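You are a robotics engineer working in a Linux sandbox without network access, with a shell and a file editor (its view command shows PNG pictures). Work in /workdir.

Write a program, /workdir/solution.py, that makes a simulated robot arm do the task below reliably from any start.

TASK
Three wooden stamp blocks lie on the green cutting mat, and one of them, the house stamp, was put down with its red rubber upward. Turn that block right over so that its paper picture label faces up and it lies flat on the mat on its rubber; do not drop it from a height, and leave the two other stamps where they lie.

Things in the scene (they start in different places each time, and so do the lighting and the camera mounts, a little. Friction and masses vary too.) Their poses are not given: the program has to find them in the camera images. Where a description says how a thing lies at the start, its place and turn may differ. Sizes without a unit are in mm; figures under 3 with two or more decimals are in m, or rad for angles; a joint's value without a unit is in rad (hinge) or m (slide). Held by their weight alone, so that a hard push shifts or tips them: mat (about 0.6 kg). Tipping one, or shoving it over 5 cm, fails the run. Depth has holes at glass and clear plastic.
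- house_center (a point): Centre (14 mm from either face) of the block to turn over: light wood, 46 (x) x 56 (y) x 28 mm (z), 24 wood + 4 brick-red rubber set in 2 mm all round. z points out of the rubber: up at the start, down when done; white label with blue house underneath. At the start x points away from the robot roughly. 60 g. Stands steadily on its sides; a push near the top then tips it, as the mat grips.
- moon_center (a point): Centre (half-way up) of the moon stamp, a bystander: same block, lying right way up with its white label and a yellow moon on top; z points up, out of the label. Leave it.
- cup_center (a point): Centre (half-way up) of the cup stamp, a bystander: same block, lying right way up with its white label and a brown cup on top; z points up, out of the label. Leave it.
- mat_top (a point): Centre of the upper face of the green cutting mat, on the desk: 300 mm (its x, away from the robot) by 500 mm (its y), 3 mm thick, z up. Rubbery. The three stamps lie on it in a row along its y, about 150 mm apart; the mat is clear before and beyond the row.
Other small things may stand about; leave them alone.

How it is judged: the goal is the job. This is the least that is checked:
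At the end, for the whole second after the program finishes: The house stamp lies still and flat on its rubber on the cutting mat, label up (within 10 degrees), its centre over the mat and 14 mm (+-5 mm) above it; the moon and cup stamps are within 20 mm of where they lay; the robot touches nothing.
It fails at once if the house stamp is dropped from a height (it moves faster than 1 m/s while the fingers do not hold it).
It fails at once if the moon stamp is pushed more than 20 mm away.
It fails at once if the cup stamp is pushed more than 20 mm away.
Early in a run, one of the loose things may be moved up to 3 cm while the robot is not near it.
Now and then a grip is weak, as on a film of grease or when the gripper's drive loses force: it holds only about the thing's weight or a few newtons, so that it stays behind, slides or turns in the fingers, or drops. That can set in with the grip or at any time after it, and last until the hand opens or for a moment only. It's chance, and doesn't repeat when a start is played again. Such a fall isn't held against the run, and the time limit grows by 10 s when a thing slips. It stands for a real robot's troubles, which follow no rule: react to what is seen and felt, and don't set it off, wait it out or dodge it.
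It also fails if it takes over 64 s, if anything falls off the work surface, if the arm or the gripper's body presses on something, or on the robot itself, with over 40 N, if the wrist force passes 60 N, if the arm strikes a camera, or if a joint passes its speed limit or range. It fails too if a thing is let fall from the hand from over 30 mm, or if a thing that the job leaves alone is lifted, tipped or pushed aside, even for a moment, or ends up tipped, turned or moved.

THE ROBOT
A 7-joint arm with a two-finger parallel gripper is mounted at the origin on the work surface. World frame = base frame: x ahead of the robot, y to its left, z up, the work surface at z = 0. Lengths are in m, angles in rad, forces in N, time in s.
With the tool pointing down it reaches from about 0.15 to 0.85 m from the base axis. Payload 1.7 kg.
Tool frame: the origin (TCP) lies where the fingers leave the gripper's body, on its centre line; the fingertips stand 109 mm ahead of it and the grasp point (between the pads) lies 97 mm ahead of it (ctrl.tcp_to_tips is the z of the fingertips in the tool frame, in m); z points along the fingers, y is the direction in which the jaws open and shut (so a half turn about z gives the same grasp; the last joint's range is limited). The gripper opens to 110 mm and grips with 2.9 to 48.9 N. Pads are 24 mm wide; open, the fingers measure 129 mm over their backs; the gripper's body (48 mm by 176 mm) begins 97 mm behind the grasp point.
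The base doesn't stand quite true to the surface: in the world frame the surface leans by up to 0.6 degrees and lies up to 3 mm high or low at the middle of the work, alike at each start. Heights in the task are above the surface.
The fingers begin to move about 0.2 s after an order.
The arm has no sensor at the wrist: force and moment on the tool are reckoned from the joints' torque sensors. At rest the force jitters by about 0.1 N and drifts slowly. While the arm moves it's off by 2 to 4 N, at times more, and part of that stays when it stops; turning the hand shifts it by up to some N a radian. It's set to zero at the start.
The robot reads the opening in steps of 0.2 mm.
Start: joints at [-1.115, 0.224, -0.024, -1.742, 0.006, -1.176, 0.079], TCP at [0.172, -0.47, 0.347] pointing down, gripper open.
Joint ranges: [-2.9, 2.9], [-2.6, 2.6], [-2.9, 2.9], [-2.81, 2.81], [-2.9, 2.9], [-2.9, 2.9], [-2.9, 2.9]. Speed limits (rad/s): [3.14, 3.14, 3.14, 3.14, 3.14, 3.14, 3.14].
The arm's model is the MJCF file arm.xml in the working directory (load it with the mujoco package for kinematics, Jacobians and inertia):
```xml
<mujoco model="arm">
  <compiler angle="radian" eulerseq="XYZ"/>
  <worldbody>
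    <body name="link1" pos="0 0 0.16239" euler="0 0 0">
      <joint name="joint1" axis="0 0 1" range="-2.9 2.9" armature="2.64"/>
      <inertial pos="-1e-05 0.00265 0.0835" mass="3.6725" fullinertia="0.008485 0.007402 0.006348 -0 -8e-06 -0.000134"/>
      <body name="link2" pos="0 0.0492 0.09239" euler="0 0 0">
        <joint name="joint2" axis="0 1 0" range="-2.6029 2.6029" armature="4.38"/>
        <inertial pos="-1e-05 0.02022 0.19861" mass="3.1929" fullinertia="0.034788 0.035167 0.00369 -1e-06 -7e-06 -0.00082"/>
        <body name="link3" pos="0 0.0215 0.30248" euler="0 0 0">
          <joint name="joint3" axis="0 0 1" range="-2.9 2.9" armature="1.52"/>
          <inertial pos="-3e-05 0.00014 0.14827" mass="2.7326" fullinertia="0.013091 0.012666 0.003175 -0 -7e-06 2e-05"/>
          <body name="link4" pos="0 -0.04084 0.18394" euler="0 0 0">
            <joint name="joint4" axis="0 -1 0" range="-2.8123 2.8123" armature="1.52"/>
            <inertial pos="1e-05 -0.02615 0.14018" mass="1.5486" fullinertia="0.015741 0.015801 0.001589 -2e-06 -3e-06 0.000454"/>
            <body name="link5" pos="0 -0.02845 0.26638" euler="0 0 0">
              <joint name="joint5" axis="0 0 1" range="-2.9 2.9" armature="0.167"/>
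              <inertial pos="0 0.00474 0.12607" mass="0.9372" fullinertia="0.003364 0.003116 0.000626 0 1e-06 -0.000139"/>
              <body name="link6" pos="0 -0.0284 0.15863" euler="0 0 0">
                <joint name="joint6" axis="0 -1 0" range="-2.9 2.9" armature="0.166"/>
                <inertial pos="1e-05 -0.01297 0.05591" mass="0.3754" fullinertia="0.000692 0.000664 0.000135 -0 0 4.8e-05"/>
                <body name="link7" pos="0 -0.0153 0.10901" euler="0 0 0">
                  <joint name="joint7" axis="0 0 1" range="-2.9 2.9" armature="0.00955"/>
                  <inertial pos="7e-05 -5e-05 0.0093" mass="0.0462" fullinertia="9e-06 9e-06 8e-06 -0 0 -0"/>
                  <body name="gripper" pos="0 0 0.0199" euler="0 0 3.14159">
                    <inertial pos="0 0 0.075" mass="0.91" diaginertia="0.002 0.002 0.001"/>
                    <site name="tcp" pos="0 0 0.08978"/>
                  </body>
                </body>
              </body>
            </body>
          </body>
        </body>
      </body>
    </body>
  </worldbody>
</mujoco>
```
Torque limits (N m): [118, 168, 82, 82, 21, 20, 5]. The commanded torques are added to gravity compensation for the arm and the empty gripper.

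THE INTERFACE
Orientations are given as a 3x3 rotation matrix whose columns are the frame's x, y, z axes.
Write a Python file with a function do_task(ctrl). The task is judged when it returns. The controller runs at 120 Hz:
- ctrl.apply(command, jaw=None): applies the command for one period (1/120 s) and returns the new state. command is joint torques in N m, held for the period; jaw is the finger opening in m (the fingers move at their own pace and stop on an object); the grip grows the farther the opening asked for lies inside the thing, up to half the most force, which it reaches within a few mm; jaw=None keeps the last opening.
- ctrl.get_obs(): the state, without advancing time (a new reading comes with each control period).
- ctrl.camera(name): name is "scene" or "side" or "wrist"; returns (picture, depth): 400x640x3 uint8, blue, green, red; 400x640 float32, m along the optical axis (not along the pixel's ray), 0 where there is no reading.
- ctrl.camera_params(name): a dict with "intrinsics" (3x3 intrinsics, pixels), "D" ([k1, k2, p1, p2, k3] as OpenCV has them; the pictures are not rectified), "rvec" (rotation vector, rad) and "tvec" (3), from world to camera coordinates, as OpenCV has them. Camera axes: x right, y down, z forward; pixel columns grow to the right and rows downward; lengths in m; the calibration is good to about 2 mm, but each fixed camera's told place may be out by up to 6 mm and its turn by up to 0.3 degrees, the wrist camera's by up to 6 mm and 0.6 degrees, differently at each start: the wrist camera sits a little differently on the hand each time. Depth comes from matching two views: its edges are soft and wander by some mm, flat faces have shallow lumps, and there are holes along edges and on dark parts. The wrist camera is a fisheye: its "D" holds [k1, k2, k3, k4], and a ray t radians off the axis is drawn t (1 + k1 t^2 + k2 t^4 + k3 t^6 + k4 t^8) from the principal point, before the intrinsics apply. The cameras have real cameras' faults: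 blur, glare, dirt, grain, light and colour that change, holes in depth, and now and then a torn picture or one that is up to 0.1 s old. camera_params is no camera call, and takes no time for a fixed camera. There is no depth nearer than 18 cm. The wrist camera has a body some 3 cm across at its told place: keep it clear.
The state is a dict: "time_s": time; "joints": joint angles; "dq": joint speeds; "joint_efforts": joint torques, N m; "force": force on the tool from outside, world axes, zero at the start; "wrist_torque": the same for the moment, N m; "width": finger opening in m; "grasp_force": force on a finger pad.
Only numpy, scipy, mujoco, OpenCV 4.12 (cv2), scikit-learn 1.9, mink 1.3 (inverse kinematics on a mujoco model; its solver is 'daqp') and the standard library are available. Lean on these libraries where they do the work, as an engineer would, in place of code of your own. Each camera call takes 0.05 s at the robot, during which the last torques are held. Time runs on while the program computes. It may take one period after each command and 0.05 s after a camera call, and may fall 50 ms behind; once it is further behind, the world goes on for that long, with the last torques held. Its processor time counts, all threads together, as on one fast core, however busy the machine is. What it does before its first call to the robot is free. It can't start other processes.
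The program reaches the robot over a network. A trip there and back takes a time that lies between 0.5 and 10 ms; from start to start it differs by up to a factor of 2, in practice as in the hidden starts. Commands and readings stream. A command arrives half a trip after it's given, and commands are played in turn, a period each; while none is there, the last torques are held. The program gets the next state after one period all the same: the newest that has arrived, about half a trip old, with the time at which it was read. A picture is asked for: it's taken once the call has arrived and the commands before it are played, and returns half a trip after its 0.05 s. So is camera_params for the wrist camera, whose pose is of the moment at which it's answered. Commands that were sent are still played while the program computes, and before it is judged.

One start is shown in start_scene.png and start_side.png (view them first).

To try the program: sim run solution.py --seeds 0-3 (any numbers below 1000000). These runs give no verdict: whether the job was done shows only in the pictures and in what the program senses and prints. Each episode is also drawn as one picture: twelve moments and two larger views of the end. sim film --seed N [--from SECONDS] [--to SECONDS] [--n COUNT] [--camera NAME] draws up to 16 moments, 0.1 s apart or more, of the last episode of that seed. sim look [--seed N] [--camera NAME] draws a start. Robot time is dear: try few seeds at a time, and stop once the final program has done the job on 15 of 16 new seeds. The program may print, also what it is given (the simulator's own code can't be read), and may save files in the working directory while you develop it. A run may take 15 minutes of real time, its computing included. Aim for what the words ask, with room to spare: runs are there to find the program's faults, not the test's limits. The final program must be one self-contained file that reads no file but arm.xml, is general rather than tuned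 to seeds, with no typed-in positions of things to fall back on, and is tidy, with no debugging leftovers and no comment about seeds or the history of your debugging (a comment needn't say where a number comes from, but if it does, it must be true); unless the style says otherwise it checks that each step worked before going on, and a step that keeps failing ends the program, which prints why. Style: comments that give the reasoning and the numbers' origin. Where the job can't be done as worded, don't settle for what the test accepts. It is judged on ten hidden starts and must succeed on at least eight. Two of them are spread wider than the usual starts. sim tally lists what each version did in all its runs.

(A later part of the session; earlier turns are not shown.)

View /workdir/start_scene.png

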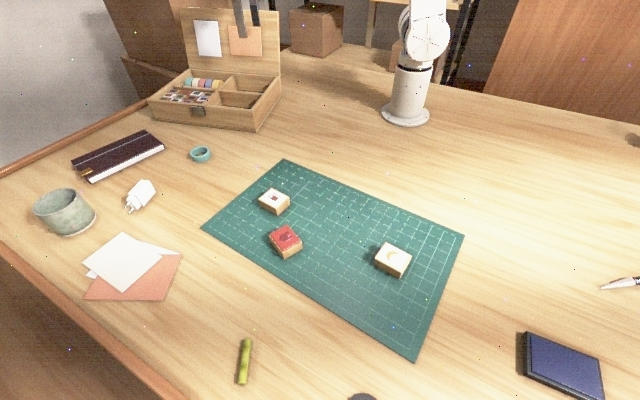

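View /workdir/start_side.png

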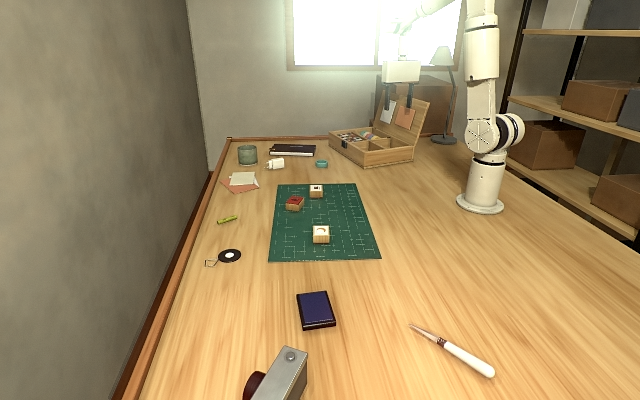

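```bash
cd /workdir && cat > solution.py <<'EOF'
"""Turn the house stamp over, from rubber up to label up.

The hand cannot get under the block, so the half turn is made as two quarter
turns: grip with the hand leaning 45 degrees one way, swing it about the jaw
axis until it leans 45 degrees the other way, set the block down, let go.
The block is measured afresh before each handling and the next one is planned
from how it really lies, so a slip or a drop only costs another round.

A hand pose is the vector (x, y, z, yaw, tilt): the grasp point, the heading of
the hand's camera side, and how far the fingers point towards that heading.
Lengths are in m, angles in rad.
"""
from dataclasses import dataclass

import cv2
import mink
import mujoco
import numpy as np
from scipy.interpolate import CubicSpline
from scipy.spatial import cKDTree
from scipy.spatial.transform import Rotation

# ---- Given in the task description
DT = 1 / 120
THICK, WIDE, LONG = 0.028, 0.046, 0.056     # the block's edges
GRASP_AHEAD = 0.097                         # TCP to grasp point
JAW_MAX = 0.110
FINGER_THICK = 0.010                        # (129 - 110) / 2 mm, rounded up
PAD_HALF = 0.012                            # half a pad's width; also grasp point to tip

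# ---- Handling
LEAN = np.pi / 4                            # half of a quarter turn
CORNER = PAD_HALF * np.sqrt(2)              # a leaning fingertip's depth below the grasp point
GRIP_HEIGHT = CORNER + 0.005                # grasp point over a broad face: 5 mm of air under the tips
CARRY_HEIGHT = 0.045                        # half diagonal 31 + grip off centre 8 + 6 mm of air
CLEAR_HEIGHT = LONG + CORNER + 0.012        # the tips pass over the block however it stands
LOOK_HEIGHT = 0.11                          # an upright block is then 0.22 from the camera (depth needs 0.18)
LOOK_AHEAD = 0.04                           # block this far to the camera side: seen from above, clear of the fingers
JAW_ROOM = 0.020                            # opening beyond the block's width, on the way in and out
SQUEEZE = 0.010                             # jaw order inside the block: full grip, and a loss shows in the width
MIN_GRIP = 10.0                             # N; a sound grip is about 24
TOUCH_FORCE = 4.0                           # N; the reading wanders by about 1 N in a slow descent
BUMP_FORCE = 10.0                           # N; well over the 2 to 4 N error of a moving arm
TOUCH_SPEED = 0.018                         # m/s; slow, because the stiff arm gains over 10 N per mm
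GOOD_GAP, MIN_GAP = 0.012, 0.003            # distance to other things: wanted, and least accepted
MAX_ROUNDS = 7                              # two are needed; more than seven do not fit the time limit

# Rubber is told by log(R B / G^2), which brightness and a warm or cold light
# hardly change: about 0.6 on the rubber, 0 or less on wood, paper and mat.
RED = 0.22


class Failure(Exception):
    """A step that could not be made to work."""


def heading(yaw):
    return np.array([np.cos(yaw), np.sin(yaw)])


def turn2(yaw):
    return np.column_stack([heading(yaw), heading(yaw + np.pi / 2)])


def wrap(angle):
    return (angle + np.pi) % (2 * np.pi) - np.pi


def azimuth(xy):
    return np.arctan2(xy[1], xy[0])


def hand_rotation(pose):
    return Rotation.from_euler("ZXY", [pose[3], np.pi, pose[4]]).as_matrix()


def at_height(pose, z):
    return np.r_[pose[:2], z, pose[3:]]


# ======================================================================== arm

@dataclass
class Path:
    """A straight line between two hand poses, with the joint angles along it."""
    poses: np.ndarray
    joints: np.ndarray


class Kinematics:
    def __init__(self):
        self.model = mujoco.MjModel.from_xml_path("arm.xml")
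        self.data = mujoco.MjData(self.model)
        self.config = mink.Configuration(self.model)
        self.reach = mink.FrameTask("tcp", "site", position_cost=1.0,
                                    orientation_cost=0.3, lm_damping=0.01)
        # The spare freedom keeps the elbow up (joint 3) and the forearm untwisted (joint 5).
        self.posture = mink.PostureTask(self.model, cost=1e-4 + np.array([0, 0, 0.01, 0, 0.003, 0, 0]))
        self.posture.set_target(np.zeros(7))
        self.limits = [mink.ConfigurationLimit(self.model, min_distance_from_limits=0.12)]

    def hand(self, q):
        """Grasp point and rotation of the hand."""
        self.data.qpos[:] = q
        mujoco.mj_kinematics(self.model, self.data)
        rot = self.data.site("tcp").xmat.reshape(3, 3).copy()
        return self.data.site("tcp").xpos + GRASP_AHEAD * rot[:, 2], rot

    def pose(self, q):
        point, rot = self.hand(q)
        yaw = azimuth(rot[:2, 1]) + np.pi / 2
        yaw = azimuth(point) + wrap(yaw - azimuth(point))
        return np.r_[point, yaw, np.arcsin(rot[:2, 2] @ heading(yaw))]

    def spine(self, q):
        """Points along the arm from the elbow to the flange."""
        self.hand(q)
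        nodes = [self.data.body(n).xpos for n in ("link4", "link5", "link6", "gripper")]
        return np.vstack([np.linspace(a, b, 4) for a, b in zip(nodes, nodes[1:])])

    def inertia(self, q):
        self.data.qpos[:] = q
        mujoco.mj_forward(self.model, self.data)
        mass = np.zeros((7, 7))
        for row, unit in zip(mass, np.eye(7)):
            mujoco.mj_mulM(self.model, self.data, row, unit)
        return mass

    def line(self, q, start, goal):
        """The Path from start (reached at q) to goal, or None if the arm cannot follow it."""
        steps = max(np.linalg.norm(goal[:3] - start[:3]) / 0.03,
                    np.abs(goal[3:] - start[3:]).max() / 0.2, 2)
        poses = np.linspace(start, goal, int(np.ceil(steps)) + 1)
        joints = [q]
        self.config.update(q)
        for pose in poses[1:]:
            rot = hand_rotation(pose)
            self.reach.set_target(mink.SE3.from_rotation_and_translation(
                mink.SO3.from_matrix(rot), pose[:3] - GRASP_AHEAD * rot[:, 2]))
            for _ in range(8):
                step = mink.solve_ik(self.config, [self.reach, self.posture], 1.0, "daqp",
                                     damping=1e-6, limits=self.limits)
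                self.config.integrate_inplace(step, 1.0)
                if np.abs(step).max() < 2e-3:
                    break
            point, reached = self.hand(self.config.q)
            missed = np.linalg.norm(point - pose[:3]) > 0.001 or np.abs(reached - rot).max() > 0.01
            jumped = np.abs(self.config.q - joints[-1]).max() > 0.6     # the wrist flips near its singularity
            if missed or jumped:
                return None
            joints.append(self.config.q.copy())
        return Path(poses, np.array(joints))


class Arm:
    """Joint servo, guarded moves and jaws."""

    # Bandwidth in rad/s, low enough for a loop delay of some 20 ms.
    OMEGA = np.array([20, 20, 20, 20, 22, 22, 28.0])
    # About 70 % of the dry and viscous friction fitted to a logged motion.
    DRY = np.array([1.3, 2.1, 1.1, 1.0, 0.28, 0.25, 0.06])
    VISCOUS = np.array([1.2, 0.7, 0.6, 0.5, 0.18, 0.1, 0.11])
    INTEGRAL_MAX = np.array([6, 6, 4, 4, 1.5, 1.5, 0.5])
    TORQUE_MAX = np.array([118, 168, 82, 82, 21, 20, 5.0])
    JOINT_SPEED, JOINT_ACCEL = 1.8, 6.0     # the speed limit is 3.14 rad/s

    def __init__(self, ctrl, kin):
        self.ctrl, self.kin = ctrl, kin
        self.obs = ctrl.get_obs()
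        self.q = np.array(self.obs["joints"])
        self.pose = kin.pose(self.q)
        self.integral = np.zeros(7)
        self.jaw = JAW_MAX

    def servo(self, speed=np.zeros(7), accel=np.zeros(7)):
        """One period of computed-torque control towards self.q."""
        error = self.q - self.obs["joints"]
        mass = self.kin.inertia(self.q)
        self.integral = np.clip(self.integral + mass @ (0.15 * self.OMEGA ** 3 * error) * DT,
                                -self.INTEGRAL_MAX, self.INTEGRAL_MAX)
        torque = mass @ (accel + self.OMEGA ** 2 * error + 1.6 * self.OMEGA * (speed - self.obs["dq"]))
        torque += self.integral + self.DRY * np.tanh(speed / 0.02) + self.VISCOUS * speed
        self.obs = self.ctrl.apply(np.clip(torque, -self.TORQUE_MAX, self.TORQUE_MAX), self.jaw)

    def hold(self, seconds):
        for _ in range(round(seconds / DT)):
            self.servo()

    def park(self):
        """Settle, then leave the arm to gravity compensation and joint friction.

        The last torque is held during pictures and planning, and zero is the one
        that cannot drive the arm away. The wait also outlasts a 0.1 s old picture.
        """
        self.hold(0.2)
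        self.integral[:] = 0
        self.obs = self.ctrl.apply(np.zeros(7), self.jaw)

    def follow(self, path, speed=0.45, force=BUMP_FORCE, abort=lambda: False):
        """Run along a path. False if something pushed the hand up by `force`, or on `abort`."""
        spline = CubicSpline(np.linspace(0, 1, len(path.joints)), path.joints)
        travel = np.abs(spline(np.linspace(0, 1, 30), 1)).max()
        cruise = max(np.linalg.norm(path.poses[-1, :3] - path.poses[0, :3]) / speed,
                     travel / self.JOINT_SPEED, np.sqrt(2 * travel / self.JOINT_ACCEL), 0.1)
        ramp = max(2 * travel / cruise / self.JOINT_ACCEL, 0.15)
        # A constant rate smoothed by a Hann window starts and ends without a jerk.
        rates = np.convolve(np.ones(round(cruise / DT)), np.hanning(round(ramp / DT)))
        rates /= rates.sum() * DT

        def advance(s, rate, change):
            s = min(s + rate * DT, 1.0)
            self.q = spline(s)
            self.servo(spline(s, 1) * rate, spline(s, 2) * rate ** 2 + spline(s, 1) * change)
            return s

        # The force reading drifts as the arm moves, so only a rise over its recent mean counts.
        s, usual = 0.0, self.obs["force"][2]
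        for rate, change in zip(rates, np.gradient(rates, DT)):
            s = advance(s, rate, change)
            usual += (self.obs["force"][2] - usual) * DT / 0.4
            if self.obs["force"][2] - usual > force or abort():
                # Brake at twice the usual acceleration, then stay where the arm really is.
                periods = int(rate * travel / (2 * self.JOINT_ACCEL) / DT)
                for k in range(periods):
                    s = advance(s, rate * (1 - (k + 1) / periods), -rate / (periods * DT))
                self.q = np.array(self.obs["joints"])
                self.pose = self.kin.pose(self.q)
                self.integral[:] = 0
                return False
        self.pose = path.poses[-1].copy()
        return True

    def move(self, goal, **guards):
        path = self.kin.line(self.q, self.pose, goal)
        if path is None:
            raise Failure(f"the arm cannot reach the pose {np.round(goal, 3)}")
        return self.follow(path, **guards)

    def touch_down(self, lowest):
        """Creep straight down until something is felt. False if nothing was, down to `lowest`."""
        return not self.move(at_height(self.pose, lowest), speed=TOUCH_SPEED, force=TOUCH_FORCE)

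    def set_jaw(self, opening):
        """Order an opening and wait until the fingers, which start 0.2 s late, have stopped."""
        self.jaw = opening
        self.hold(0.3)
        for _ in range(15):
            before = self.obs["width"]
            self.hold(0.08)
            if abs(self.obs["width"] - before) < 0.0005:
                break


# ===================================================================== vision

def largest_region(mask):
    count, labels, stats, _ = cv2.connectedComponentsWithStats(mask.astype(np.uint8))
    if count < 2:
        return np.zeros_like(mask, bool)
    return labels == 1 + np.argmax(stats[1:, cv2.CC_STAT_AREA])


def morph(mask, operation, size):
    return cv2.morphologyEx(mask.astype(np.uint8), operation, np.ones((size, size), np.uint8)) > 0


def fit_rectangle(xy):
    """Centre, heading of the long side, and (long, short) sides of a filled rectangle."""
    sample = xy[::max(len(xy) // 1500, 1)]
    start = np.radians(cv2.minAreaRect(sample.astype(np.float32))[2])

    def bounds(yaw):
        # Percentiles, because the edges in a depth picture are ragged.
        return np.percentile(sample @ turn2(yaw), [1, 99], axis=0)

    yaw = min(start + np.radians(np.arange(-8, 8.5, 1)),
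              key=lambda a: np.prod(np.diff(bounds(a), axis=0)))
    low, high = bounds(yaw)
    centre, sides = turn2(yaw) @ (low + high) / 2, high - low
    return (centre, yaw, sides) if sides[0] > sides[1] else (centre, yaw + np.pi / 2, sides[::-1])


class Camera:
    def __init__(self, ctrl, name):
        self.ctrl, self.name = ctrl, name
        params = ctrl.camera_params(name)
        matrix = np.asarray(params["intrinsics"], float)
        pixels = np.indices((400, 640), float)[::-1].reshape(2, -1).T.copy()
        undistort = cv2.fisheye.undistortPoints if name == "wrist" else cv2.undistortPoints
        flat = undistort(pixels[:, None], matrix, np.asarray(params["D"], float)).reshape(400, 640, 2)
        self.rays = np.dstack([flat, np.ones((400, 640))]).astype(np.float32)
        self.focal = matrix[0, 0]

    def placement(self):
        """Position, and rotation from camera to world axes."""
        params = self.ctrl.camera_params(self.name)
        rot = Rotation.from_rotvec(np.ravel(params["rvec"])).as_matrix().T
        return -rot @ np.ravel(params["tvec"]), rot

    def view(self, shift=(0.0, 0.0)):
        """A View, moved by `shift` in x and y; None if it does not show the mat."""
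        picture, depth = self.ctrl.camera(self.name)
        origin, rot = self.placement()
        depth = cv2.medianBlur(depth, 5)        # fills the pinholes
        points = cv2.transform(self.rays * depth[..., None], np.c_[rot, origin + np.r_[shift, 0]])
        view = View(cv2.medianBlur(picture, 3), depth, points, self.focal)
        return view if view.level() else None


class View:
    """One picture with its world points, and their heights over the mat."""

    def __init__(self, picture, depth, points, focal):
        self.depth, self.points, self.xy = depth, points, points[..., :2]
        self.pixel_area = (depth / focal) ** 2
        blue, green, red = cv2.split(np.log(cv2.blur(picture, (3, 3)).astype(np.float32) + 4))
        self.redness = red + blue - 2 * green
        # Only the mat is clearly greener than red and within 15 mm of the desk.
        self.mat = (green - red > 0.12) & (depth > 0) & (np.abs(points[..., 2]) < 0.015)
        self.plane = self.height = None

    def level(self):
        """Fit the mat's plane; heights over it are free of the camera's height and tilt errors."""
        sample = self.points[::4, ::4][self.mat[::4, ::4]].astype(float)
        if len(sample) < 200:
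            return False
        design = np.c_[sample[:, :2], np.ones(len(sample))]
        keep = np.ones(len(sample), bool)
        for _ in range(3):
            self.plane = np.linalg.lstsq(design[keep], sample[keep, 2], rcond=None)[0]
            misfit = np.abs(design @ self.plane - sample[:, 2])
            keep = misfit <= 3 * np.median(misfit)
        a, b, c = self.plane.astype(np.float32)
        self.height = self.points[..., 2] - a * self.points[..., 0] - b * self.points[..., 1] - c
        self.height[self.depth == 0] = -1
        return True

    def raised(self):
        """Pixels at the height of a block's upper half, whichever way up it is."""
        return (self.height > THICK / 2 + 0.002) & (self.height < LONG + 0.012)


@dataclass
class Mat:
    centre: np.ndarray
    yaw: float
    sides: np.ndarray

    @classmethod
    def find(cls, view):
        region = largest_region(morph(view.mat, cv2.MORPH_CLOSE, 5))     # closing bridges the grid lines
        xy = view.xy[morph(region, cv2.MORPH_OPEN, 5) & view.mat & (np.abs(view.height) < 0.006)]
        if len(xy) < 1000:
            return None
        centre, sides, degrees = cv2.minAreaRect(xy)
        # The mat is 300 x 500 mm; a smaller find (glare) only errs on the safe side.
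        if not (0.2 < min(sides) < 0.36 and 0.35 < max(sides) < 0.56):
            return None
        return cls(np.array(centre), np.radians(degrees), np.array(sides))

    def inset(self, xy):
        """Distance inside the mat's edge, negative outside."""
        return (self.sides / 2 - np.abs((xy - self.centre) @ turn2(self.yaw))).min(axis=-1)


@dataclass
class Block:
    """The house stamp as it lies."""
    xy: np.ndarray
    yaw: float              # heading of the longer horizontal edge
    size: tuple             # along that edge, across it, and height
    rubber: np.ndarray      # the way the rubber faces
    floor: float            # z of the mat under it, as the wrist camera has it

    def covers(self, xy, margin):
        return (np.abs((xy - self.xy) @ turn2(self.yaw)) < np.array(self.size[:2]) / 2 + margin).all(axis=-1)

    def __str__(self):
        lie = {1: "rubber up", -1: "label up", 0: f"on a side, {1000 * self.size[2]:.0f} mm tall"}
        return f"{lie[round(self.rubber[2])]} at ({self.xy[0]:.4f}, {self.xy[1]:.4f})"


class Clutter:
    """Height map of everything but the house stamp; each view overwrites the cells it sees."""

    CELL, REACH = 0.003, 0.55       # the map reaches 0.3 beyond the mat's ends, as a leaning wrist does
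    LOW = 0.008                     # lower than this cannot be told from depth noise

    def __init__(self, centre):
        self.corner = centre - self.REACH
        self.count = int(2 * self.REACH / self.CELL)
        self.grid = np.zeros((self.count, self.count), np.float32)

    def cells(self, xy):
        return tuple(np.clip(((xy - self.corner) / self.CELL).astype(int), 0, self.count - 1).T)

    def update(self, view, ceiling):
        """Take in a view; whatever is above `ceiling` is the hand itself."""
        # Soft depth edges leave points hanging in the air: drop pixels where depth jumps.
        jump = cv2.morphologyEx(view.depth, cv2.MORPH_GRADIENT, np.ones((3, 3), np.uint8))
        use = (jump < 0.018 * view.depth) & (view.height > -0.02) & (view.height < ceiling)
        xy, height = view.xy[use], view.height[use]
        inside = np.abs(xy - self.corner - self.REACH).max(axis=1) < self.REACH - self.CELL
        inside &= np.linalg.norm(xy, axis=1) > 0.2      # not the robot's base
        cells, height = self.cells(xy[inside]), height[inside]
        self.grid[cells] = 0
        tall = height > self.LOW
        np.maximum.at(self.grid, (cells[0][tall], cells[1][tall]), height[tall])

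    def points(self):
        cells = np.argwhere(self.grid > 0)
        return np.c_[self.corner + (cells + 0.5) * self.CELL, self.grid[tuple(cells.T)]]

    def erase(self, covered):
        xy = self.points()[:, :2]
        self.grid[self.cells(xy[covered(xy)])] = 0

    def unexplained(self, view, margin):
        """The view's raised pixels that are not within `margin` of a mapped thing."""
        known = morph(self.grid > THICK / 2, cv2.MORPH_DILATE, 2 * round(margin / self.CELL) + 1)
        mask = view.raised()
        mask[mask] = ~known[self.cells(view.xy[mask])]
        return mask


def measure_block(view, clutter, guess):
    """The house stamp near `guess` in a wrist view, as (Block or None, where to look next or None)."""
    def near(mask):
        mask[mask] = np.linalg.norm(view.xy[mask] - guess, axis=1) < 0.11
        return mask

    raised = near(view.raised())
    red = view.redness > RED
    face = largest_region(morph(raised & red & (np.abs(view.height - THICK) < 0.005), cv2.MORPH_CLOSE, 5))
    rubber_up = view.pixel_area[face].sum() > 0.0009       # 40 % of the 42 x 52 mm rubber
    if rubber_up:
        # Colour parts it from a neighbour however close; 4 pixels take in the 2 mm wooden rim.
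        body = raised & morph(face, cv2.MORPH_DILATE, 9)
    else:
        body = largest_region(morph(near(clutter.unexplained(view, 0.003)), cv2.MORPH_OPEN, 5))
    if view.pixel_area[body].sum() < 0.0004:               # a third of the smallest face
        return None, None

    # The top's height says which face is up. Its lower 7 mm include the step from rubber to wood.
    top = np.percentile(view.height[body], 75)
    size = min([(LONG, WIDE, THICK), (LONG, THICK, WIDE), (WIDE, THICK, LONG)], key=lambda s: abs(s[2] - top))
    centre, yaw, sides = fit_rectangle(view.xy[body & (view.height > top - 0.007)].astype(float))
    if abs(top - size[2]) > 0.004 or np.abs(sides - size[:2]).max() > 0.006:
        return None, centre

    if size[2] == THICK:
        if not rubber_up and red[body].mean() > 0.25:      # neither clearly rubber nor clearly label
            return None, centre
        rubber = np.array([0, 0, 1.0 if rubber_up else -1.0])
    else:
        # Standing, the rubber is a red stripe along one long edge of the top.
        across = heading(yaw + np.pi / 2)
        offset = (view.xy[body] - centre) @ across
        shares = [red[body][side * offset > 0.008].mean() for side in (1, -1)]
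        if not abs(shares[0] - shares[1]) > 0.15:
            return None, centre
        rubber = np.r_[np.sign(shares[0] - shares[1]) * across, 0]
    return Block(centre, yaw, size, rubber, view.plane @ np.r_[centre, 1]), centre


# =================================================================== planning

@dataclass
class Handling:
    """One pick and place."""
    width: float            # of the block between the jaws
    pick: np.ndarray
    place: np.ndarray
    spot: np.ndarray        # where the block's centre ends up
    held: tuple             # the block as a box in the hand's frame


class Planner:
    ARM_RADIUS = 0.07       # generous for forearm and wrist, judged from the pictures
    CAMERA_RADIUS = 0.04    # the fixed cameras' size is not given

    def __init__(self, kin, mat, clutter, fixed_cameras, wrist_camera):
        self.kin, self.mat, self.clutter = kin, mat, clutter
        self.fixed_cameras, self.wrist_camera = fixed_cameras, wrist_camera
        self.refresh(0.0)

    def refresh(self, floor):
        """Take over the clutter map, standing on a mat at z = floor."""
        self.floor = floor
        self.points = self.clutter.points() + [0, 0, floor]
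        self.tree = cKDTree(self.points)

    def hand_boxes(self, opening):
        """The hand as boxes (centre, axes, half sizes) about the grasp point."""
        side, axes = (opening + FINGER_THICK) / 2, np.eye(3)
        finger = [PAD_HALF, FINGER_THICK / 2, 0.052]
        return [([0, side, -0.040], axes, finger), ([0, -side, -0.040], axes, finger),
                ([0, 0, -0.135], axes, [0.024, 0.088, 0.050]),      # body, with the fingers' slides
                (self.wrist_camera, axes, [0.018] * 3)]

    def box_gap(self, pose, boxes):
        """Least distance from the boxes to the clutter."""
        nearby = self.points[self.tree.query_ball_point(pose[:3], 0.24, return_sorted=False)]
        local = (nearby - pose[:3]) @ hand_rotation(pose)
        return min(np.linalg.norm(np.maximum(np.abs((local - centre) @ axes) - half, 0), axis=1).min(initial=1)
                   for centre, axes, half in boxes)

    def path_gap(self, path, boxes):
        """Least distance of hand and arm from the clutter and the fixed cameras along a path."""
        spine = np.vstack([self.kin.spine(q) for q in path.joints])
        cameras = np.linalg.norm(spine[:, None] - self.fixed_cameras, axis=2).min() - self.CAMERA_RADIUS
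        things = self.tree.query(spine, distance_upper_bound=0.1)[0].min()
        return min(min(cameras, things) - self.ARM_RADIUS,
                   *(self.box_gap(pose, boxes) for pose in path.poses[1:]))

    def free_spots(self, xy):
        """A few different places to turn the block, as (cost, xy), best first."""
        steps = np.arange(-0.3, 0.3, 0.015)
        spots = xy + np.stack(np.meshgrid(steps, steps), axis=-1).reshape(-1, 2)
        spots = spots[self.mat.inset(spots) > 0.055]       # even if it topples, it stays on the mat
        room = cKDTree(self.points[:, :2]).query(spots)[0]
        radius = np.linalg.norm(spots, axis=1)
        # Cost in m of carrying. 0.09 of room lets a dropped block roll over once and hit
        # nothing; between radii of 0.45 and 0.67 the arm is neither folded nor stretched.
        cost = (np.linalg.norm(spots - xy, axis=1) + 4 * np.maximum(0.09 - room, 0)
                + 2 * np.maximum(np.abs(radius - 0.56) - 0.11, 0))
        chosen = []
        for i in np.argsort(cost):
            if room[i] > 0.05 and all(np.linalg.norm(spots[i] - s) > 0.05 for _, s in chosen):
                chosen.append((cost[i], spots[i]))
                if len(chosen) == 5:
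                    break
        return chosen

    def grips(self, block, turn):
        """The ways to take the block, as (hand pose, width). With `turn` the hand leans."""
        standing = block.rubber[2] == 0
        for quarter in range(4):
            yaw = azimuth(block.xy) + wrap(block.yaw + quarter * np.pi / 2 - azimuth(block.xy))
            width = block.size[1 - quarter % 2]
            if not standing:
                point = np.r_[block.xy, self.floor + GRIP_HEIGHT]
                tilts = (LEAN, -LEAN) if turn else (0.0,)
            elif width > THICK:
                # From the label's side, so that the swing brings the rubber down, and far
                # enough from the rubber for the fingertips to stay off the mat afterwards.
                point = np.r_[block.xy, self.floor + block.size[2] / 2] - (GRIP_HEIGHT - THICK / 2) * block.rubber
                tilts = (LEAN * np.sign(block.rubber[:2] @ heading(yaw)),) if turn else (0.0,)
            else:
                continue
            for tilt in tilts:
                yield np.r_[point, yaw, tilt], width

    def handlings(self, block, turn, yaw_now):
        """Every grip with every free spot, the most convenient first."""
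        centre = np.r_[block.xy, self.floor + block.size[2] / 2]
        axes = Rotation.from_euler("z", block.yaw).as_matrix()
        spots, options = self.free_spots(block.xy), []
        for pick, width in self.grips(block, turn):
            gap = self.box_gap(pick, self.hand_boxes(width + JAW_ROOM))
            if gap < MIN_GAP:
                continue
            rot = hand_rotation(pick)
            held = (rot.T @ (centre - pick[:3]), rot.T @ axes, np.array(block.size) / 2)
            for cost, spot in spots:
                # Swinging sideways, across the line from the base, keeps the wrist off its singularity.
                sideways = azimuth(spot) + np.copysign(np.pi / 2, pick[3] - azimuth(block.xy))
                place = np.r_[0, 0, 0, np.clip(pick[3], sideways - 0.35, sideways + 0.35), -pick[4]]
                rot = hand_rotation(place)
                half_height = np.abs((rot @ held[1])[2]) @ held[2]
                place[:3] = np.r_[spot, self.floor + half_height] - rot @ held[0]
                cost += (0.02 * abs(pick[3] - yaw_now) + 0.06 * abs(place[3] - pick[3])
                         + 15 * max(GOOD_GAP - gap, 0))
                options.append((cost, Handling(width, pick, place, spot, held)))
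        return [handling for _, handling in sorted(options, key=lambda option: option[0])]

    def rehearse(self, job, q, pose):
        """The least gap over a whole handling; negative if the arm cannot do it."""
        hand = self.hand_boxes(job.width + JAW_ROOM)
        carry, clear = self.floor + CARRY_HEIGHT, self.floor + CLEAR_HEIGHT
        over = at_height(job.place, carry)
        gap = 1.0
        for goal, boxes in [(at_height(job.pick, clear), hand), (job.pick, hand),
                            (at_height(job.pick, carry), hand),
                            (np.r_[over[:4], job.pick[4]], hand + [job.held]), (over, hand + [job.held]),
                            (job.place, hand + [job.held]), (at_height(job.place, clear), hand)]:
            path = self.kin.line(q, pose, goal)
            if path is None:
                return -1.0
            gap = min(gap, self.path_gap(path, boxes))
            if gap < MIN_GAP:
                break
            q, pose = path.joints[-1], goal
        return gap

    def plan(self, block, q, pose):
        """A quarter turn if the block needs one and there is room for it, else a plain move to a free spot."""
        for turn in ((True, False) if block.rubber[2] >= 0 else (False,)):
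            best, best_gap = None, MIN_GAP
            for tried, job in enumerate(self.handlings(block, turn, pose[3])[:30]):
                gap = self.rehearse(job, q, pose)
                if gap > best_gap:
                    best, best_gap = job, gap
                # Planning costs robot time, so after eight tries a passable gap will do.
                if best_gap >= GOOD_GAP or (best and tried >= 7):
                    break
            if best:
                return best
        raise Failure("there is no way to grip the stamp without touching something else")


# ======================================================================== task

class StampTurner:
    def __init__(self, ctrl, kin):
        self.kin = kin
        self.arm = Arm(ctrl, kin)
        self.arm.park()
        self.wrist = Camera(ctrl, "wrist")
        self.fixed = [Camera(ctrl, "scene"), Camera(ctrl, "side")]
        self.mount_error = np.zeros(2)      # of the wrist camera, along and across the hand's heading
        self.floor_error = None             # the mat's z by touch minus its z by wrist camera
        self.mat, self.clutter, self.guess = self.survey()
        point, rot = kin.hand(self.arm.q)
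        self.planner = Planner(kin, self.mat, self.clutter,
                               np.array([camera.placement()[0] for camera in self.fixed]),
                               rot.T @ (self.wrist.placement()[0] - point))

    def fixed_views(self):
        """Views to try in turn: the nearer scene camera first, and twice, as a picture can be torn."""
        scene, side = self.fixed
        return filter(None, (camera.view() for camera in (scene, scene, side, scene, side)))

    def survey(self):
        """Find the mat, the clutter and roughly the red stamp from a fixed camera."""
        for view in self.fixed_views():
            mat = Mat.find(view)
            if mat is None:
                continue
            tops = view.raised()
            tops[tops] = mat.inset(view.xy[tops]) > -0.01
            # Glare pales the rubber, so the limit yields to the reddest top there is.
            limit = np.clip(0.6 * np.percentile(view.redness[tops], 90), RED / 2, RED) if tops.any() else RED
            rubber = largest_region(tops & (view.redness > limit))
            if view.pixel_area[rubber].sum() > 0.0003:
                guess = np.median(view.xy[rubber], axis=0).astype(float)
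                clutter = Clutter(mat.centre)
                clutter.update(view, ceiling=0.2)           # the fingertips start 0.24 up
                # Half the block's diagonal and the camera's error; the wrist views fill this in again.
                clutter.erase(lambda xy: np.linalg.norm(xy - guess, axis=1) < 0.048)
                return mat, clutter, guess
        raise Failure("the fixed cameras show no green mat with a red stamp on it")

    def search(self):
        """Where a fixed camera sees a block that is not in the clutter map, or None."""
        for view in self.fixed_views():
            mask = self.clutter.unexplained(view, 0.012)    # a fixed camera is out by up to 1 cm
            mask[mask] = self.mat.inset(view.xy[mask]) > -0.08
            region = largest_region(morph(mask, cv2.MORPH_OPEN, 3))
            if view.pixel_area[region].sum() > 0.0005:
                return np.median(view.xy[region], axis=0).astype(float)
        return None

    def hover(self, yaws):
        """Bring the wrist camera over the guess, at the first heading (from the radial) that is safe."""
        arm, boxes = self.arm, self.planner.hand_boxes(JAW_MAX)
        for yaw in azimuth(self.guess) + np.array(yaws):
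            goal = np.r_[self.guess - LOOK_AHEAD * heading(yaw), LOOK_HEIGHT, yaw, 0]
            path = self.kin.line(arm.q, arm.pose, goal)
            if path and self.planner.path_gap(path, boxes) > GOOD_GAP:
                arm.jaw = JAW_MAX                           # the fingers move out of the picture's middle
                if not arm.follow(path):
                    raise Failure("the hand met something on its way to look at the stamp")
                arm.park()
                return
        raise Failure("there is no safe place from which to look at the stamp")

    def look(self, yaws):
        """Measure the block from above, moving the camera until two pictures of it agree."""
        for attempt in range(5):
            self.hover(yaws)
            shift = -turn2(self.arm.pose[3]) @ self.mount_error
            last = hint = None
            for view in filter(None, (self.wrist.view(shift) for _ in range(4))):
                block, hint = measure_block(view, self.clutter, self.guess)
                if hint is not None and np.linalg.norm(hint - self.guess) > 0.03:
                    break                                   # too far off centre to trust
                if block and last and np.linalg.norm(block.xy - last.xy) < 0.002 \
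                        and block.rubber @ last.rubber > 0.99:
                    self.guess = block.xy = (block.xy + last.xy) / 2
                    return block, view
                last = block or last
            if hint is None:
                hint = self.search()
            if hint is not None:
                self.guess = hint
            if attempt > 0:                                 # another heading changes glare and shadows
                yaws = np.roll(yaws, -1)
        raise Failure("the stamp cannot be made out lying on one of its faces")

    def remember(self, block, view):
        self.clutter.update(view, ceiling=LOOK_HEIGHT - 0.035)
        self.clutter.erase(lambda xy: block.covers(xy, 0.006))
        self.planner.refresh(block.floor + (self.floor_error or 0.0))

    def calibrate(self):
        """Look from two headings a quarter turn apart, and return the block.

        The wrist camera's mounting error turns with the hand while the block stays
        put, so the difference between the two measurements gives the error.
        """
        # Cross the desk at the start height, over the clutter, before coming down.
        self.arm.move(np.r_[self.guess * 0.7, self.arm.pose[2], azimuth(self.guess), 0])
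        for _ in range(3):
            first, first_view = self.look([0, -0.5, 0.5])
            first_turn = turn2(self.arm.pose[3])
            second, second_view = self.look([np.pi / 2, -np.pi / 2])
            second_turn = turn2(self.arm.pose[3])
            error = np.linalg.solve(first_turn - second_turn, first.xy - second.xy)
            # 6 mm and 0.6 degrees make 9 mm at most; much more means that the block was moved.
            if np.linalg.norm(error) < 0.012:
                self.mount_error = error
                second.xy = second.xy - second_turn @ error
                for view, turn in ((first_view, first_turn), (second_view, second_turn)):
                    view.xy -= turn @ error
                    self.remember(second, view)
                return second
        raise Failure("the two views of the stamp keep disagreeing")

    def grip(self, job, block):
        """Come down around the block and close on it. False if that did not give a sound grip."""
        arm = self.arm
        arm.jaw = job.width + JAW_ROOM
        above = self.planner.floor + block.size[2] + CORNER + 0.012
        if not arm.move(at_height(job.pick, above)):
            return False
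        # The camera's height may be 6 mm out, more than the air under the fingertips,
        # so the first grip of a lying block feels for the mat.
        feel = self.floor_error is None and block.size[2] == THICK and job.pick[4] != 0
        if not arm.move(at_height(job.pick, job.pick[2] + 0.005 * feel), speed=0.05):
            return False
        if feel:
            if not arm.touch_down(block.floor + CORNER - 0.010):
                return False
            self.floor_error = arm.pose[2] - CORNER - block.floor
            self.planner.refresh(block.floor + self.floor_error)
            job.pick[2] += self.floor_error
            job.place[2] += self.floor_error
            arm.move(job.pick)
        arm.set_jaw(job.width - SQUEEZE)
        return abs(arm.obs["width"] - job.width) < 0.003 and arm.obs["grasp_force"] > MIN_GRIP

    def carry(self, job):
        """Lift, take to the free spot, swing over, and set down. Returns what went wrong, if anything."""
        arm, floor = self.arm, self.planner.floor

        def lost():
            # Holding by the rubber alone the jaws close by 4 mm; empty, by the whole SQUEEZE.
            return arm.obs["width"] < job.width - 0.007

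        over = at_height(job.place, floor + CARRY_HEIGHT)
        trouble = None
        for goal, speed in [(at_height(job.pick, over[2]), 0.08), (np.r_[over[:4], job.pick[4]], 0.2), (over, 0.2)]:
            if not arm.move(goal, speed=speed, abort=lost):
                trouble = "the stamp shifted in the fingers and met the mat"
                break
        self.guess = arm.pose[:2] if trouble else job.spot
        if lost():
            return "the stamp slipped out of the fingers"
        # The block may have moved in the grip, so its height is felt, not assumed. Should it
        # be gone, the fingertips find the mat instead: the jaws never open in mid-air.
        if not arm.touch_down(floor + PAD_HALF - 0.004):
            raise Failure("the mat was not felt when setting the stamp down")
        return trouble

    def handle(self, block):
        arm = self.arm
        job = self.planner.plan(block, arm.q, arm.pose)
        trouble = self.carry(job) if self.grip(job, block) else "the grip was not sound"
        if trouble:
            print(f"{trouble}; looking again")
        # Straight up, the open fingers stay beside the block and only gain height over its neighbours.
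        arm.set_jaw(job.width + JAW_ROOM)
        arm.move(at_height(arm.pose, self.planner.floor + CLEAR_HEIGHT), speed=0.15)

    def run(self):
        block = self.calibrate()
        for rounds in range(MAX_ROUNDS + 1):
            print(f"{self.arm.obs['time_s']:.1f} s: the house stamp is {block}")
            # An inset of 36 mm, half its diagonal, puts all of the block on the mat.
            if block.rubber[2] < 0 and self.mat.inset(block.xy) > 0.036:
                return
            if rounds < MAX_ROUNDS:
                self.handle(block)
                now = np.clip(wrap(self.arm.pose[3] - azimuth(self.guess)), -2.0, 2.0)
                block, view = self.look([now, now / 3, -now])
                self.remember(block, view)
        raise Failure(f"the stamp is not turned over after {MAX_ROUNDS} handlings")


def do_task(ctrl):
    kin = Kinematics()
    try:
        StampTurner(ctrl, kin).run()
        print("done")
    except Failure as failure:
        print(f"stopped: {failure}")
    # The hand is at rest; no torque beyond gravity compensation keeps it there.
    ctrl.apply(np.zeros(7))
EOF
cat > dev/off.py <<'EOF'
import sys,glob,pickle,time,numpy as np,cv2
sys.path.insert(0,'.')
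from solution import *
np.set_printoptions(precision=3,suppress=True,linewidth=200)
L,S=pickle.load(open('dev/probe.pkl','rb'))
q0=L[0,8:15]
class C:
    def __init__(s,d): s.d=dict(d); s.d['wrist']=(S[2]['im'],S[2]['dp'],S[2]['P'])
    def camera(s,n): return s.d[n][0].copy(),s.d[n][1].copy()
    def camera_params(s,n): return s.d[n][2]
    def get_obs(s): return dict(joints=q0,dq=np.zeros(7),force=np.zeros(3),width=.11,time_s=0)
    def apply(s,*a): return s.get_obs()
kin=Kinematics()
if __name__=='__main__':
  for i,f in enumerate(sorted(glob.glob('dev/snap/*'))):
    c=C(pickle.load(open(f,'rb')));t=time.process_time();T=StampTurner(c,kin);t=time.process_time()-t
    print(i+2,T.guess,T.mat.centre,T.mat.sides,'inset %.3f'%T.mat.inset(T.guess),len(T.planner.points),'t %.2f'%t)
    sc=T.fixed[0];v=sc.view();tops=v.raised()&(T.mat.inset(v.xy)>0);r=tops&(np.linalg.norm(v.xy-T.guess,axis=2)<.02)
    T.fixed=[T.fixed[1]]*2
    try: g=T.survey()[2]-T.guess
    except Failure: g=None
    print('   red',np.percentile(v.redness[r],[10,50]),'others',np.percentile(v.redness[tops&(np.linalg.norm(v.xy-T.guess,axis=2)>.05)],[50,95]),'side',g)
    q,p=q0,kin.pose(q0)
    for goal in (np.r_[T.guess*.7,p[2],azimuth(T.guess),0],*[np.r_[T.guess-.04*heading(azimuth(T.guess)+a),.11,azimuth(T.guess)+a,0] for a in(0,np.pi/2)]):
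        pa=kin.line(q,p,goal);q,p=pa.joints[-1],goal;print('   gap %.3f'%T.planner.path_gap(pa,T.planner.hand_boxes(.11)),end='')
    print()
    for yaw in (0.8,1.2,1.57,1.95,2.35):
        b=Block(T.guess,yaw,(LONG,WIDE,THICK),np.array([0,0,1.]),0);t=time.process_time()
        try: j=T.planner.plan(b,q,p);t=time.process_time()-t;print('     ',yaw,j.width,j.pick[3:],j.spot-T.guess,j.place[2:],'gap %.3f t %.2f'%(T.planner.rehearse(j,q,p),t))
        except Failure as e: print(e)
EOF
OMP_NUM_THREADS=1 python dev/off.py
```

```text
2 [0.686 0.062] [0.614 0.03 ] [0.495 0.296] inset 0.079 3326 t 0.11
   red [0.377 0.43 ] others [-0.112 -0.064] side [ 0.012 -0.   ]
   gap 0.071   gap 0.079   gap 0.081
      0.8 0.056 [2.371 0.785] [-0.015  0.   ] [ 0.023  2.013 -0.785] gap 0.039 t 0.02
      1.2 0.046 [1.2   0.785] [-0.015  0.   ] [ 0.028  1.313 -0.785] gap 0.042 t 0.02
      1.57 0.046 [1.57  0.785] [-0.015  0.   ] [ 0.028  1.57  -0.785] gap 0.045 t 0.02
      1.95 0.046 [1.95  0.785] [-0.015  0.   ] [ 0.028  1.95  -0.785] gap 0.043 t 0.02
      2.35 0.046 [2.35  0.785] [-0.015  0.   ] [ 0.028  2.013 -0.785] gap 0.043 t 0.02
3 [ 0.556 -0.218] [ 0.522 -0.064] [0.493 0.294] inset 0.095 4844 t 0.11
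   red [0.491 0.593] others [-0.001  0.047] side None
   gap 0.071   gap 0.089   gap 0.093
      0.8 0.046 [0.8   0.785] [0. 0.] [ 0.028  0.847 -0.785] gap 0.044 t 0.02
      1.2 0.046 [1.2   0.785] [0. 0.] [ 0.028  1.2   -0.785] gap 0.049 t 0.02
      1.57 0.046 [1.57  0.785] [0. 0.] [ 0.028  1.547 -0.785] gap 0.036 t 0.02
      1.95 0.046 [1.95  0.785] [0. 0.] [ 0.028  1.547 -0.785] gap 0.036 t 0.02
      2.35 0.056 [0.779 0.785] [0. 0.] [ 0.023  0.847 -0.785] gap 0.039 t 0.02
4 [ 0.562 -0.008] [ 0.643 -0.09 ] [0.494 0.295] inset 0.063 5449 t 0.10
   red [0.441 0.532] others [-0.027  0.026] side [-0.005 -0.001]
   gap 0.067   gap 0.112   gap 0.107
      0.8 0.046 [0.8   0.785] [ 0.    -0.015] [ 0.028  1.18  -0.785] gap 0.045 t 0.03
      1.2 0.046 [1.2   0.785] [ 0.    -0.015] [ 0.028  1.2   -0.785] gap 0.044 t 0.03
      1.57 0.046 [1.57  0.785] [ 0.    -0.015] [ 0.028  1.57  -0.785] gap 0.038 t 0.03
      1.95 0.046 [1.95  0.785] [ 0.    -0.015] [ 0.028  1.88  -0.785] gap 0.037 t 0.02
      2.35 0.056 [0.779 0.785] [ 0.    -0.015] [ 0.023  1.18  -0.785] gap 0.040 t 0.03
5 [0.607 0.035] [ 0.564 -0.063] [0.294 0.471] inset 0.102 4571 t 0.10
   red [0.39  0.543] others [-0.033  0.009] side [0.    0.006]
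   gap 0.069   gap 0.066   gap 0.067
      0.8 0.056 [2.371 0.785] [0.   0.03] [ 0.023  2.027 -0.785] gap 0.013 t 0.03
      1.2 0.046 [1.2   0.785] [0.   0.03] [ 0.028  1.327 -0.785] gap 0.035 t 0.03
      1.57 0.046 [1.57  0.785] [0.   0.03] [ 0.028  1.57  -0.785] gap 0.030 t 0.03
      1.95 0.046 [1.95  0.785] [0.   0.03] [ 0.028  1.95  -0.785] gap 0.022 t 0.03
      2.35 0.046 [2.35  0.785] [0.   0.03] [ 0.028  2.027 -0.785] gap 0.017 t 0.02
6 [0.554 0.049] [ 0.456 -0.025] [0.489 0.292] inset 0.050 3746 t 0.11
   red [0.423 0.526] others [-0.053  0.033] side [-0.008  0.007]
   gap 0.063   gap 0.093   gap 0.089
      0.8 0.056 [2.371 0.785] [-0.015  0.   ] [ 0.023  2.011 -0.785] gap 0.042 t 0.02
      1.2 0.046 [1.2   0.785] [-0.015  0.   ] [ 0.028  1.311 -0.785] gap 0.062 t 0.02
      1.57 0.046 [1.57  0.785] [-0.015  0.   ] [ 0.028  1.57  -0.785] gap 0.047 t 0.02
      1.95 0.046 [1.95  0.785] [-0.015  0.   ] [ 0.028  1.95  -0.785] gap 0.046 t 0.02
      2.35 0.046 [2.35  0.785] [-0.015  0.   ] [ 0.028  2.011 -0.785] gap 0.047 t 0.02
7 [0.635 0.078] [0.559 0.027] [0.296 0.495] inset 0.070 3033 t 0.09
   red [0.511 0.586] others [-0.     0.044] side [-0.008 -0.004]
   gap 0.067   gap 0.080   gap 0.080
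      0.8 0.056 [2.371 0.785] [0. 0.] [ 0.023  2.043 -0.785] gap 0.044 t 0.03
      1.2 0.046 [1.2   0.785] [0. 0.] [ 0.028  1.343 -0.785] gap 0.052 t 0.03
      1.57 0.046 [1.57  0.785] [0. 0.] [ 0.028  1.57  -0.785] gap 0.044 t 0.03
      1.95 0.046 [1.95  0.785] [0. 0.] [ 0.028  1.95  -0.785] gap 0.046 t 0.02
      2.35 0.046 [2.35  0.785] [0. 0.] [ 0.028  2.043 -0.785] gap 0.048 t 0.02
8 [0.62  0.185] [0.544 0.034] [0.491 0.293] inset 0.079 3194 t 0.11
   red [0.452 0.551] others [0.027 0.089] side [0.004 0.003]
   gap 0.069   gap 0.089   gap 0.093
      0.8 0.056 [2.371 0.785] [0. 0.] [ 0.023  2.211 -0.785] gap 0.052 t 0.02
      1.2 0.046 [1.2   0.785] [0. 0.] [ 0.028  1.511 -0.785] gap 0.062 t 0.02
      1.57 0.046 [1.57  0.785] [0. 0.] [ 0.028  1.57  -0.785] gap 0.060 t 0.02
      1.95 0.046 [1.95  0.785] [0. 0.] [ 0.028  1.95  -0.785] gap 0.045 t 0.02
      2.35 0.046 [2.35  0.785] [0. 0.] [ 0.028  2.211 -0.785] gap 0.051 t 0.02
9 [ 0.567 -0.132] [ 0.577 -0.02 ] [0.293 0.494] inset 0.130 3745 t 0.10
   red [0.39 0.55] others [-0.017  0.039] side [0.009 0.005]
   gap 0.075   gap 0.072   gap 0.073
      0.8 0.046 [0.8   0.785] [ 0.    -0.015] [ 0.028  0.966 -0.785] gap 0.041 t 0.02
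      1.2 0.046 [1.2   0.785] [ 0.    -0.015] [ 0.028  1.2   -0.785] gap 0.043 t 0.02
      1.57 0.046 [1.57  0.785] [ 0.    -0.015] [ 0.028  1.57  -0.785] gap 0.046 t 0.02
      1.95 0.046 [1.95  0.785] [ 0.    -0.015] [ 0.028  1.666 -0.785] gap 0.046 t 0.02
      2.35 0.056 [0.779 0.785] [ 0.    -0.015] [ 0.023  0.966 -0.785] gap 0.037 t 0.02
10 [ 0.566 -0.056] [ 0.603 -0.102] [0.494 0.294] inset 0.106 5798 t 0.09
   red [0.322 0.505] others [-0.057 -0.023] side [-0.004 -0.002]
   gap 0.075   gap 0.089   gap 0.095
      0.8 0.046 [0.8   0.785] [0. 0.] [ 0.028  1.122 -0.785] gap 0.044 t 0.02
      1.2 0.046 [1.2   0.785] [0. 0.] [ 0.028  1.2   -0.785] gap 0.044 t 0.02
      1.57 0.046 [1.57  0.785] [0. 0.] [ 0.028  1.57  -0.785] gap 0.043 t 0.02
      1.95 0.046 [1.95  0.785] [0. 0.] [ 0.028  1.822 -0.785] gap 0.040 t 0.02
      2.35 0.056 [0.779 0.785] [0. 0.] [ 0.023  1.122 -0.785] gap 0.039 t 0.02
11 [0.541 0.182] [ 0.421 -0.013] [0.498 0.297] inset 0.044 3531 t 0.09
   red [0.512 0.609] others [-0.048 -0.006] side None
   gap 0.079   gap 0.126   gap 0.127
      0.8 0.056 [2.371 0.785] [-0.015 -0.015] [ 0.023  2.228 -0.785] gap 0.084 t 0.02
      1.2 0.046 [1.2   0.785] [-0.015 -0.015] [ 0.028  1.528 -0.785] gap 0.089 t 0.02
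      1.57 0.046 [1.57  0.785] [-0.015 -0.015] [ 0.028  1.57  -0.785] gap 0.093 t 0.02
      1.95 0.046 [1.95  0.785] [-0.015 -0.015] [ 0.028  1.95  -0.785] gap 0.079 t 0.02
      2.35 0.046 [2.35  0.785] [-0.015 -0.015] [ 0.028  2.228 -0.785] gap 0.084 t 0.02
12 [ 0.46  -0.221] [ 0.505 -0.029] [0.491 0.292] inset 0.050 4256 t 0.09
   red [0.448 0.511] others [-0.029  0.028] side [-0.001 -0.006]
   gap 0.062   gap 0.123   gap 0.118
      0.8 0.046 [0.8   0.785] [0.    0.015] [ 0.028  0.8   -0.785] gap 0.044 t 0.02
      1.2 0.046 [1.2   0.785] [0.    0.015] [ 0.028  1.2   -0.785] gap 0.035 t 0.02
      1.57 0.046 [1.57  0.785] [0.    0.015] [ 0.028  1.499 -0.785] gap 0.044 t 0.02
      1.95 0.056 [0.379 0.785] [0.    0.015] [ 0.023  0.799 -0.785] gap 0.040 t 0.02
      2.35 0.056 [0.779 0.785] [0.    0.015] [ 0.023  0.799 -0.785] gap 0.040 t 0.02
13 [0.58  0.003] [0.564 0.084] [0.491 0.295] inset 0.128 2773 t 0.09
   red [0.425 0.502] others [-0.008  0.06 ] side [-0.     0.008]
   gap 0.074   gap 0.074   gap 0.078
      0.8 0.046 [0.8   0.785] [ 0.   -0.03] [ 0.028  1.175 -0.785] gap 0.031 t 0.02
      1.2 0.046 [1.2   0.785] [ 0.   -0.03] [ 0.028  1.2   -0.785] gap 0.042 t 0.02
      1.57 0.046 [1.57  0.785] [ 0.   -0.03] [ 0.028  1.57  -0.785] gap 0.043 t 0.02
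      1.95 0.046 [1.95  0.785] [ 0.   -0.03] [ 0.028  1.875 -0.785] gap 0.032 t 0.02
      2.35 0.056 [0.779 0.785] [ 0.   -0.03] [ 0.023  1.175 -0.785] gap 0.030 t 0.02
14 [0.507 0.15 ] [0.436 0.093] [0.298 0.499] inset 0.074 2679 t 0.11
   red [0.371 0.469] others [-0.057 -0.002] side [ 0.005 -0.001]
   gap 0.116   gap 0.073   gap 0.075
      0.8 0.056 [2.371 0.785] [0. 0.] [ 0.023  2.209 -0.785] gap 0.040 t 0.03
      1.2 0.046 [1.2   0.785] [0. 0.] [ 0.028  1.509 -0.785] gap 0.038 t 0.03
      1.57 0.046 [1.57  0.785] [0. 0.] [ 0.028  1.57  -0.785] gap 0.038 t 0.03
      1.95 0.046 [1.95  0.785] [0. 0.] [ 0.028  1.95  -0.785] gap 0.043 t 0.03
      2.35 0.046 [2.35  0.785] [0. 0.] [ 0.028  2.209 -0.785] gap 0.044 t 0.03
15 [ 0.68  -0.029] [0.582 0.015] [0.492 0.294] inset 0.048 3440 t 0.10
   red [0.405 0.475] others [0.008 0.057] side [ 0.004 -0.002]
   gap 0.074   gap 0.098   gap 0.084
      0.8 0.046 [0.8   0.785] [-0.015  0.   ] [ 0.028  1.177 -0.785] gap 0.045 t 0.02
      1.2 0.046 [1.2   0.785] [-0.015  0.   ] [ 0.028  1.2   -0.785] gap 0.062 t 0.02
      1.57 0.046 [1.57  0.785] [-0.015  0.   ] [ 0.028  1.57  -0.785] gap 0.050 t 0.02
      1.95 0.046 [1.95  0.785] [-0.015  0.   ] [ 0.028  1.877 -0.785] gap 0.042 t 0.02
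      2.35 0.056 [0.779 0.785] [-0.015  0.   ] [ 0.023  1.177 -0.785] gap 0.044 t 0.02
16 [ 0.637 -0.062] [ 0.612 -0.034] [0.5 0.3] inset 0.123 3906 t 0.10
   red [0.45  0.507] others [-0.066 -0.008] side [0.    0.005]
   gap 0.078   gap 0.082   gap 0.077
      0.8 0.046 [0.8   0.785] [0. 0.] [ 0.028  1.124 -0.785] gap 0.040 t 0.02
      1.2 0.046 [1.2   0.785] [0. 0.] [ 0.028  1.2   -0.785] gap 0.047 t 0.02
      1.57 0.046 [1.57  0.785] [0. 0.] [ 0.028  1.57  -0.785] gap 0.034 t 0.02
      1.95 0.046 [1.95  0.785] [0. 0.] [ 0.028  1.824 -0.785] gap 0.036 t 0.03
      2.35 0.056 [0.779 0.785] [0. 0.] [ 0.023  1.124 -0.785] gap 0.039 t 0.03
17 [0.642 0.092] [ 0.643 -0.062] [0.495 0.298] inset 0.093 4384 t 0.10
   red [0.399 0.469] others [-0.084 -0.027] side [-0.005 -0.004]
   gap 0.074   gap 0.099   gap 0.092
      0.8 0.056 [2.371 0.785] [0. 0.] [ 0.023  2.064 -0.785] gap 0.043 t 0.02
      1.2 0.046 [1.2   0.785] [0. 0.] [ 0.028  1.364 -0.785] gap 0.057 t 0.02
      1.57 0.046 [1.57  0.785] [0. 0.] [ 0.028  1.57  -0.785] gap 0.067 t 0.02
      1.95 0.046 [1.95  0.785] [0. 0.] [ 0.028  1.95  -0.785] gap 0.061 t 0.02
      2.35 0.046 [2.35  0.785] [0. 0.] [ 0.028  2.064 -0.785] gap 0.043 t 0.02
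```

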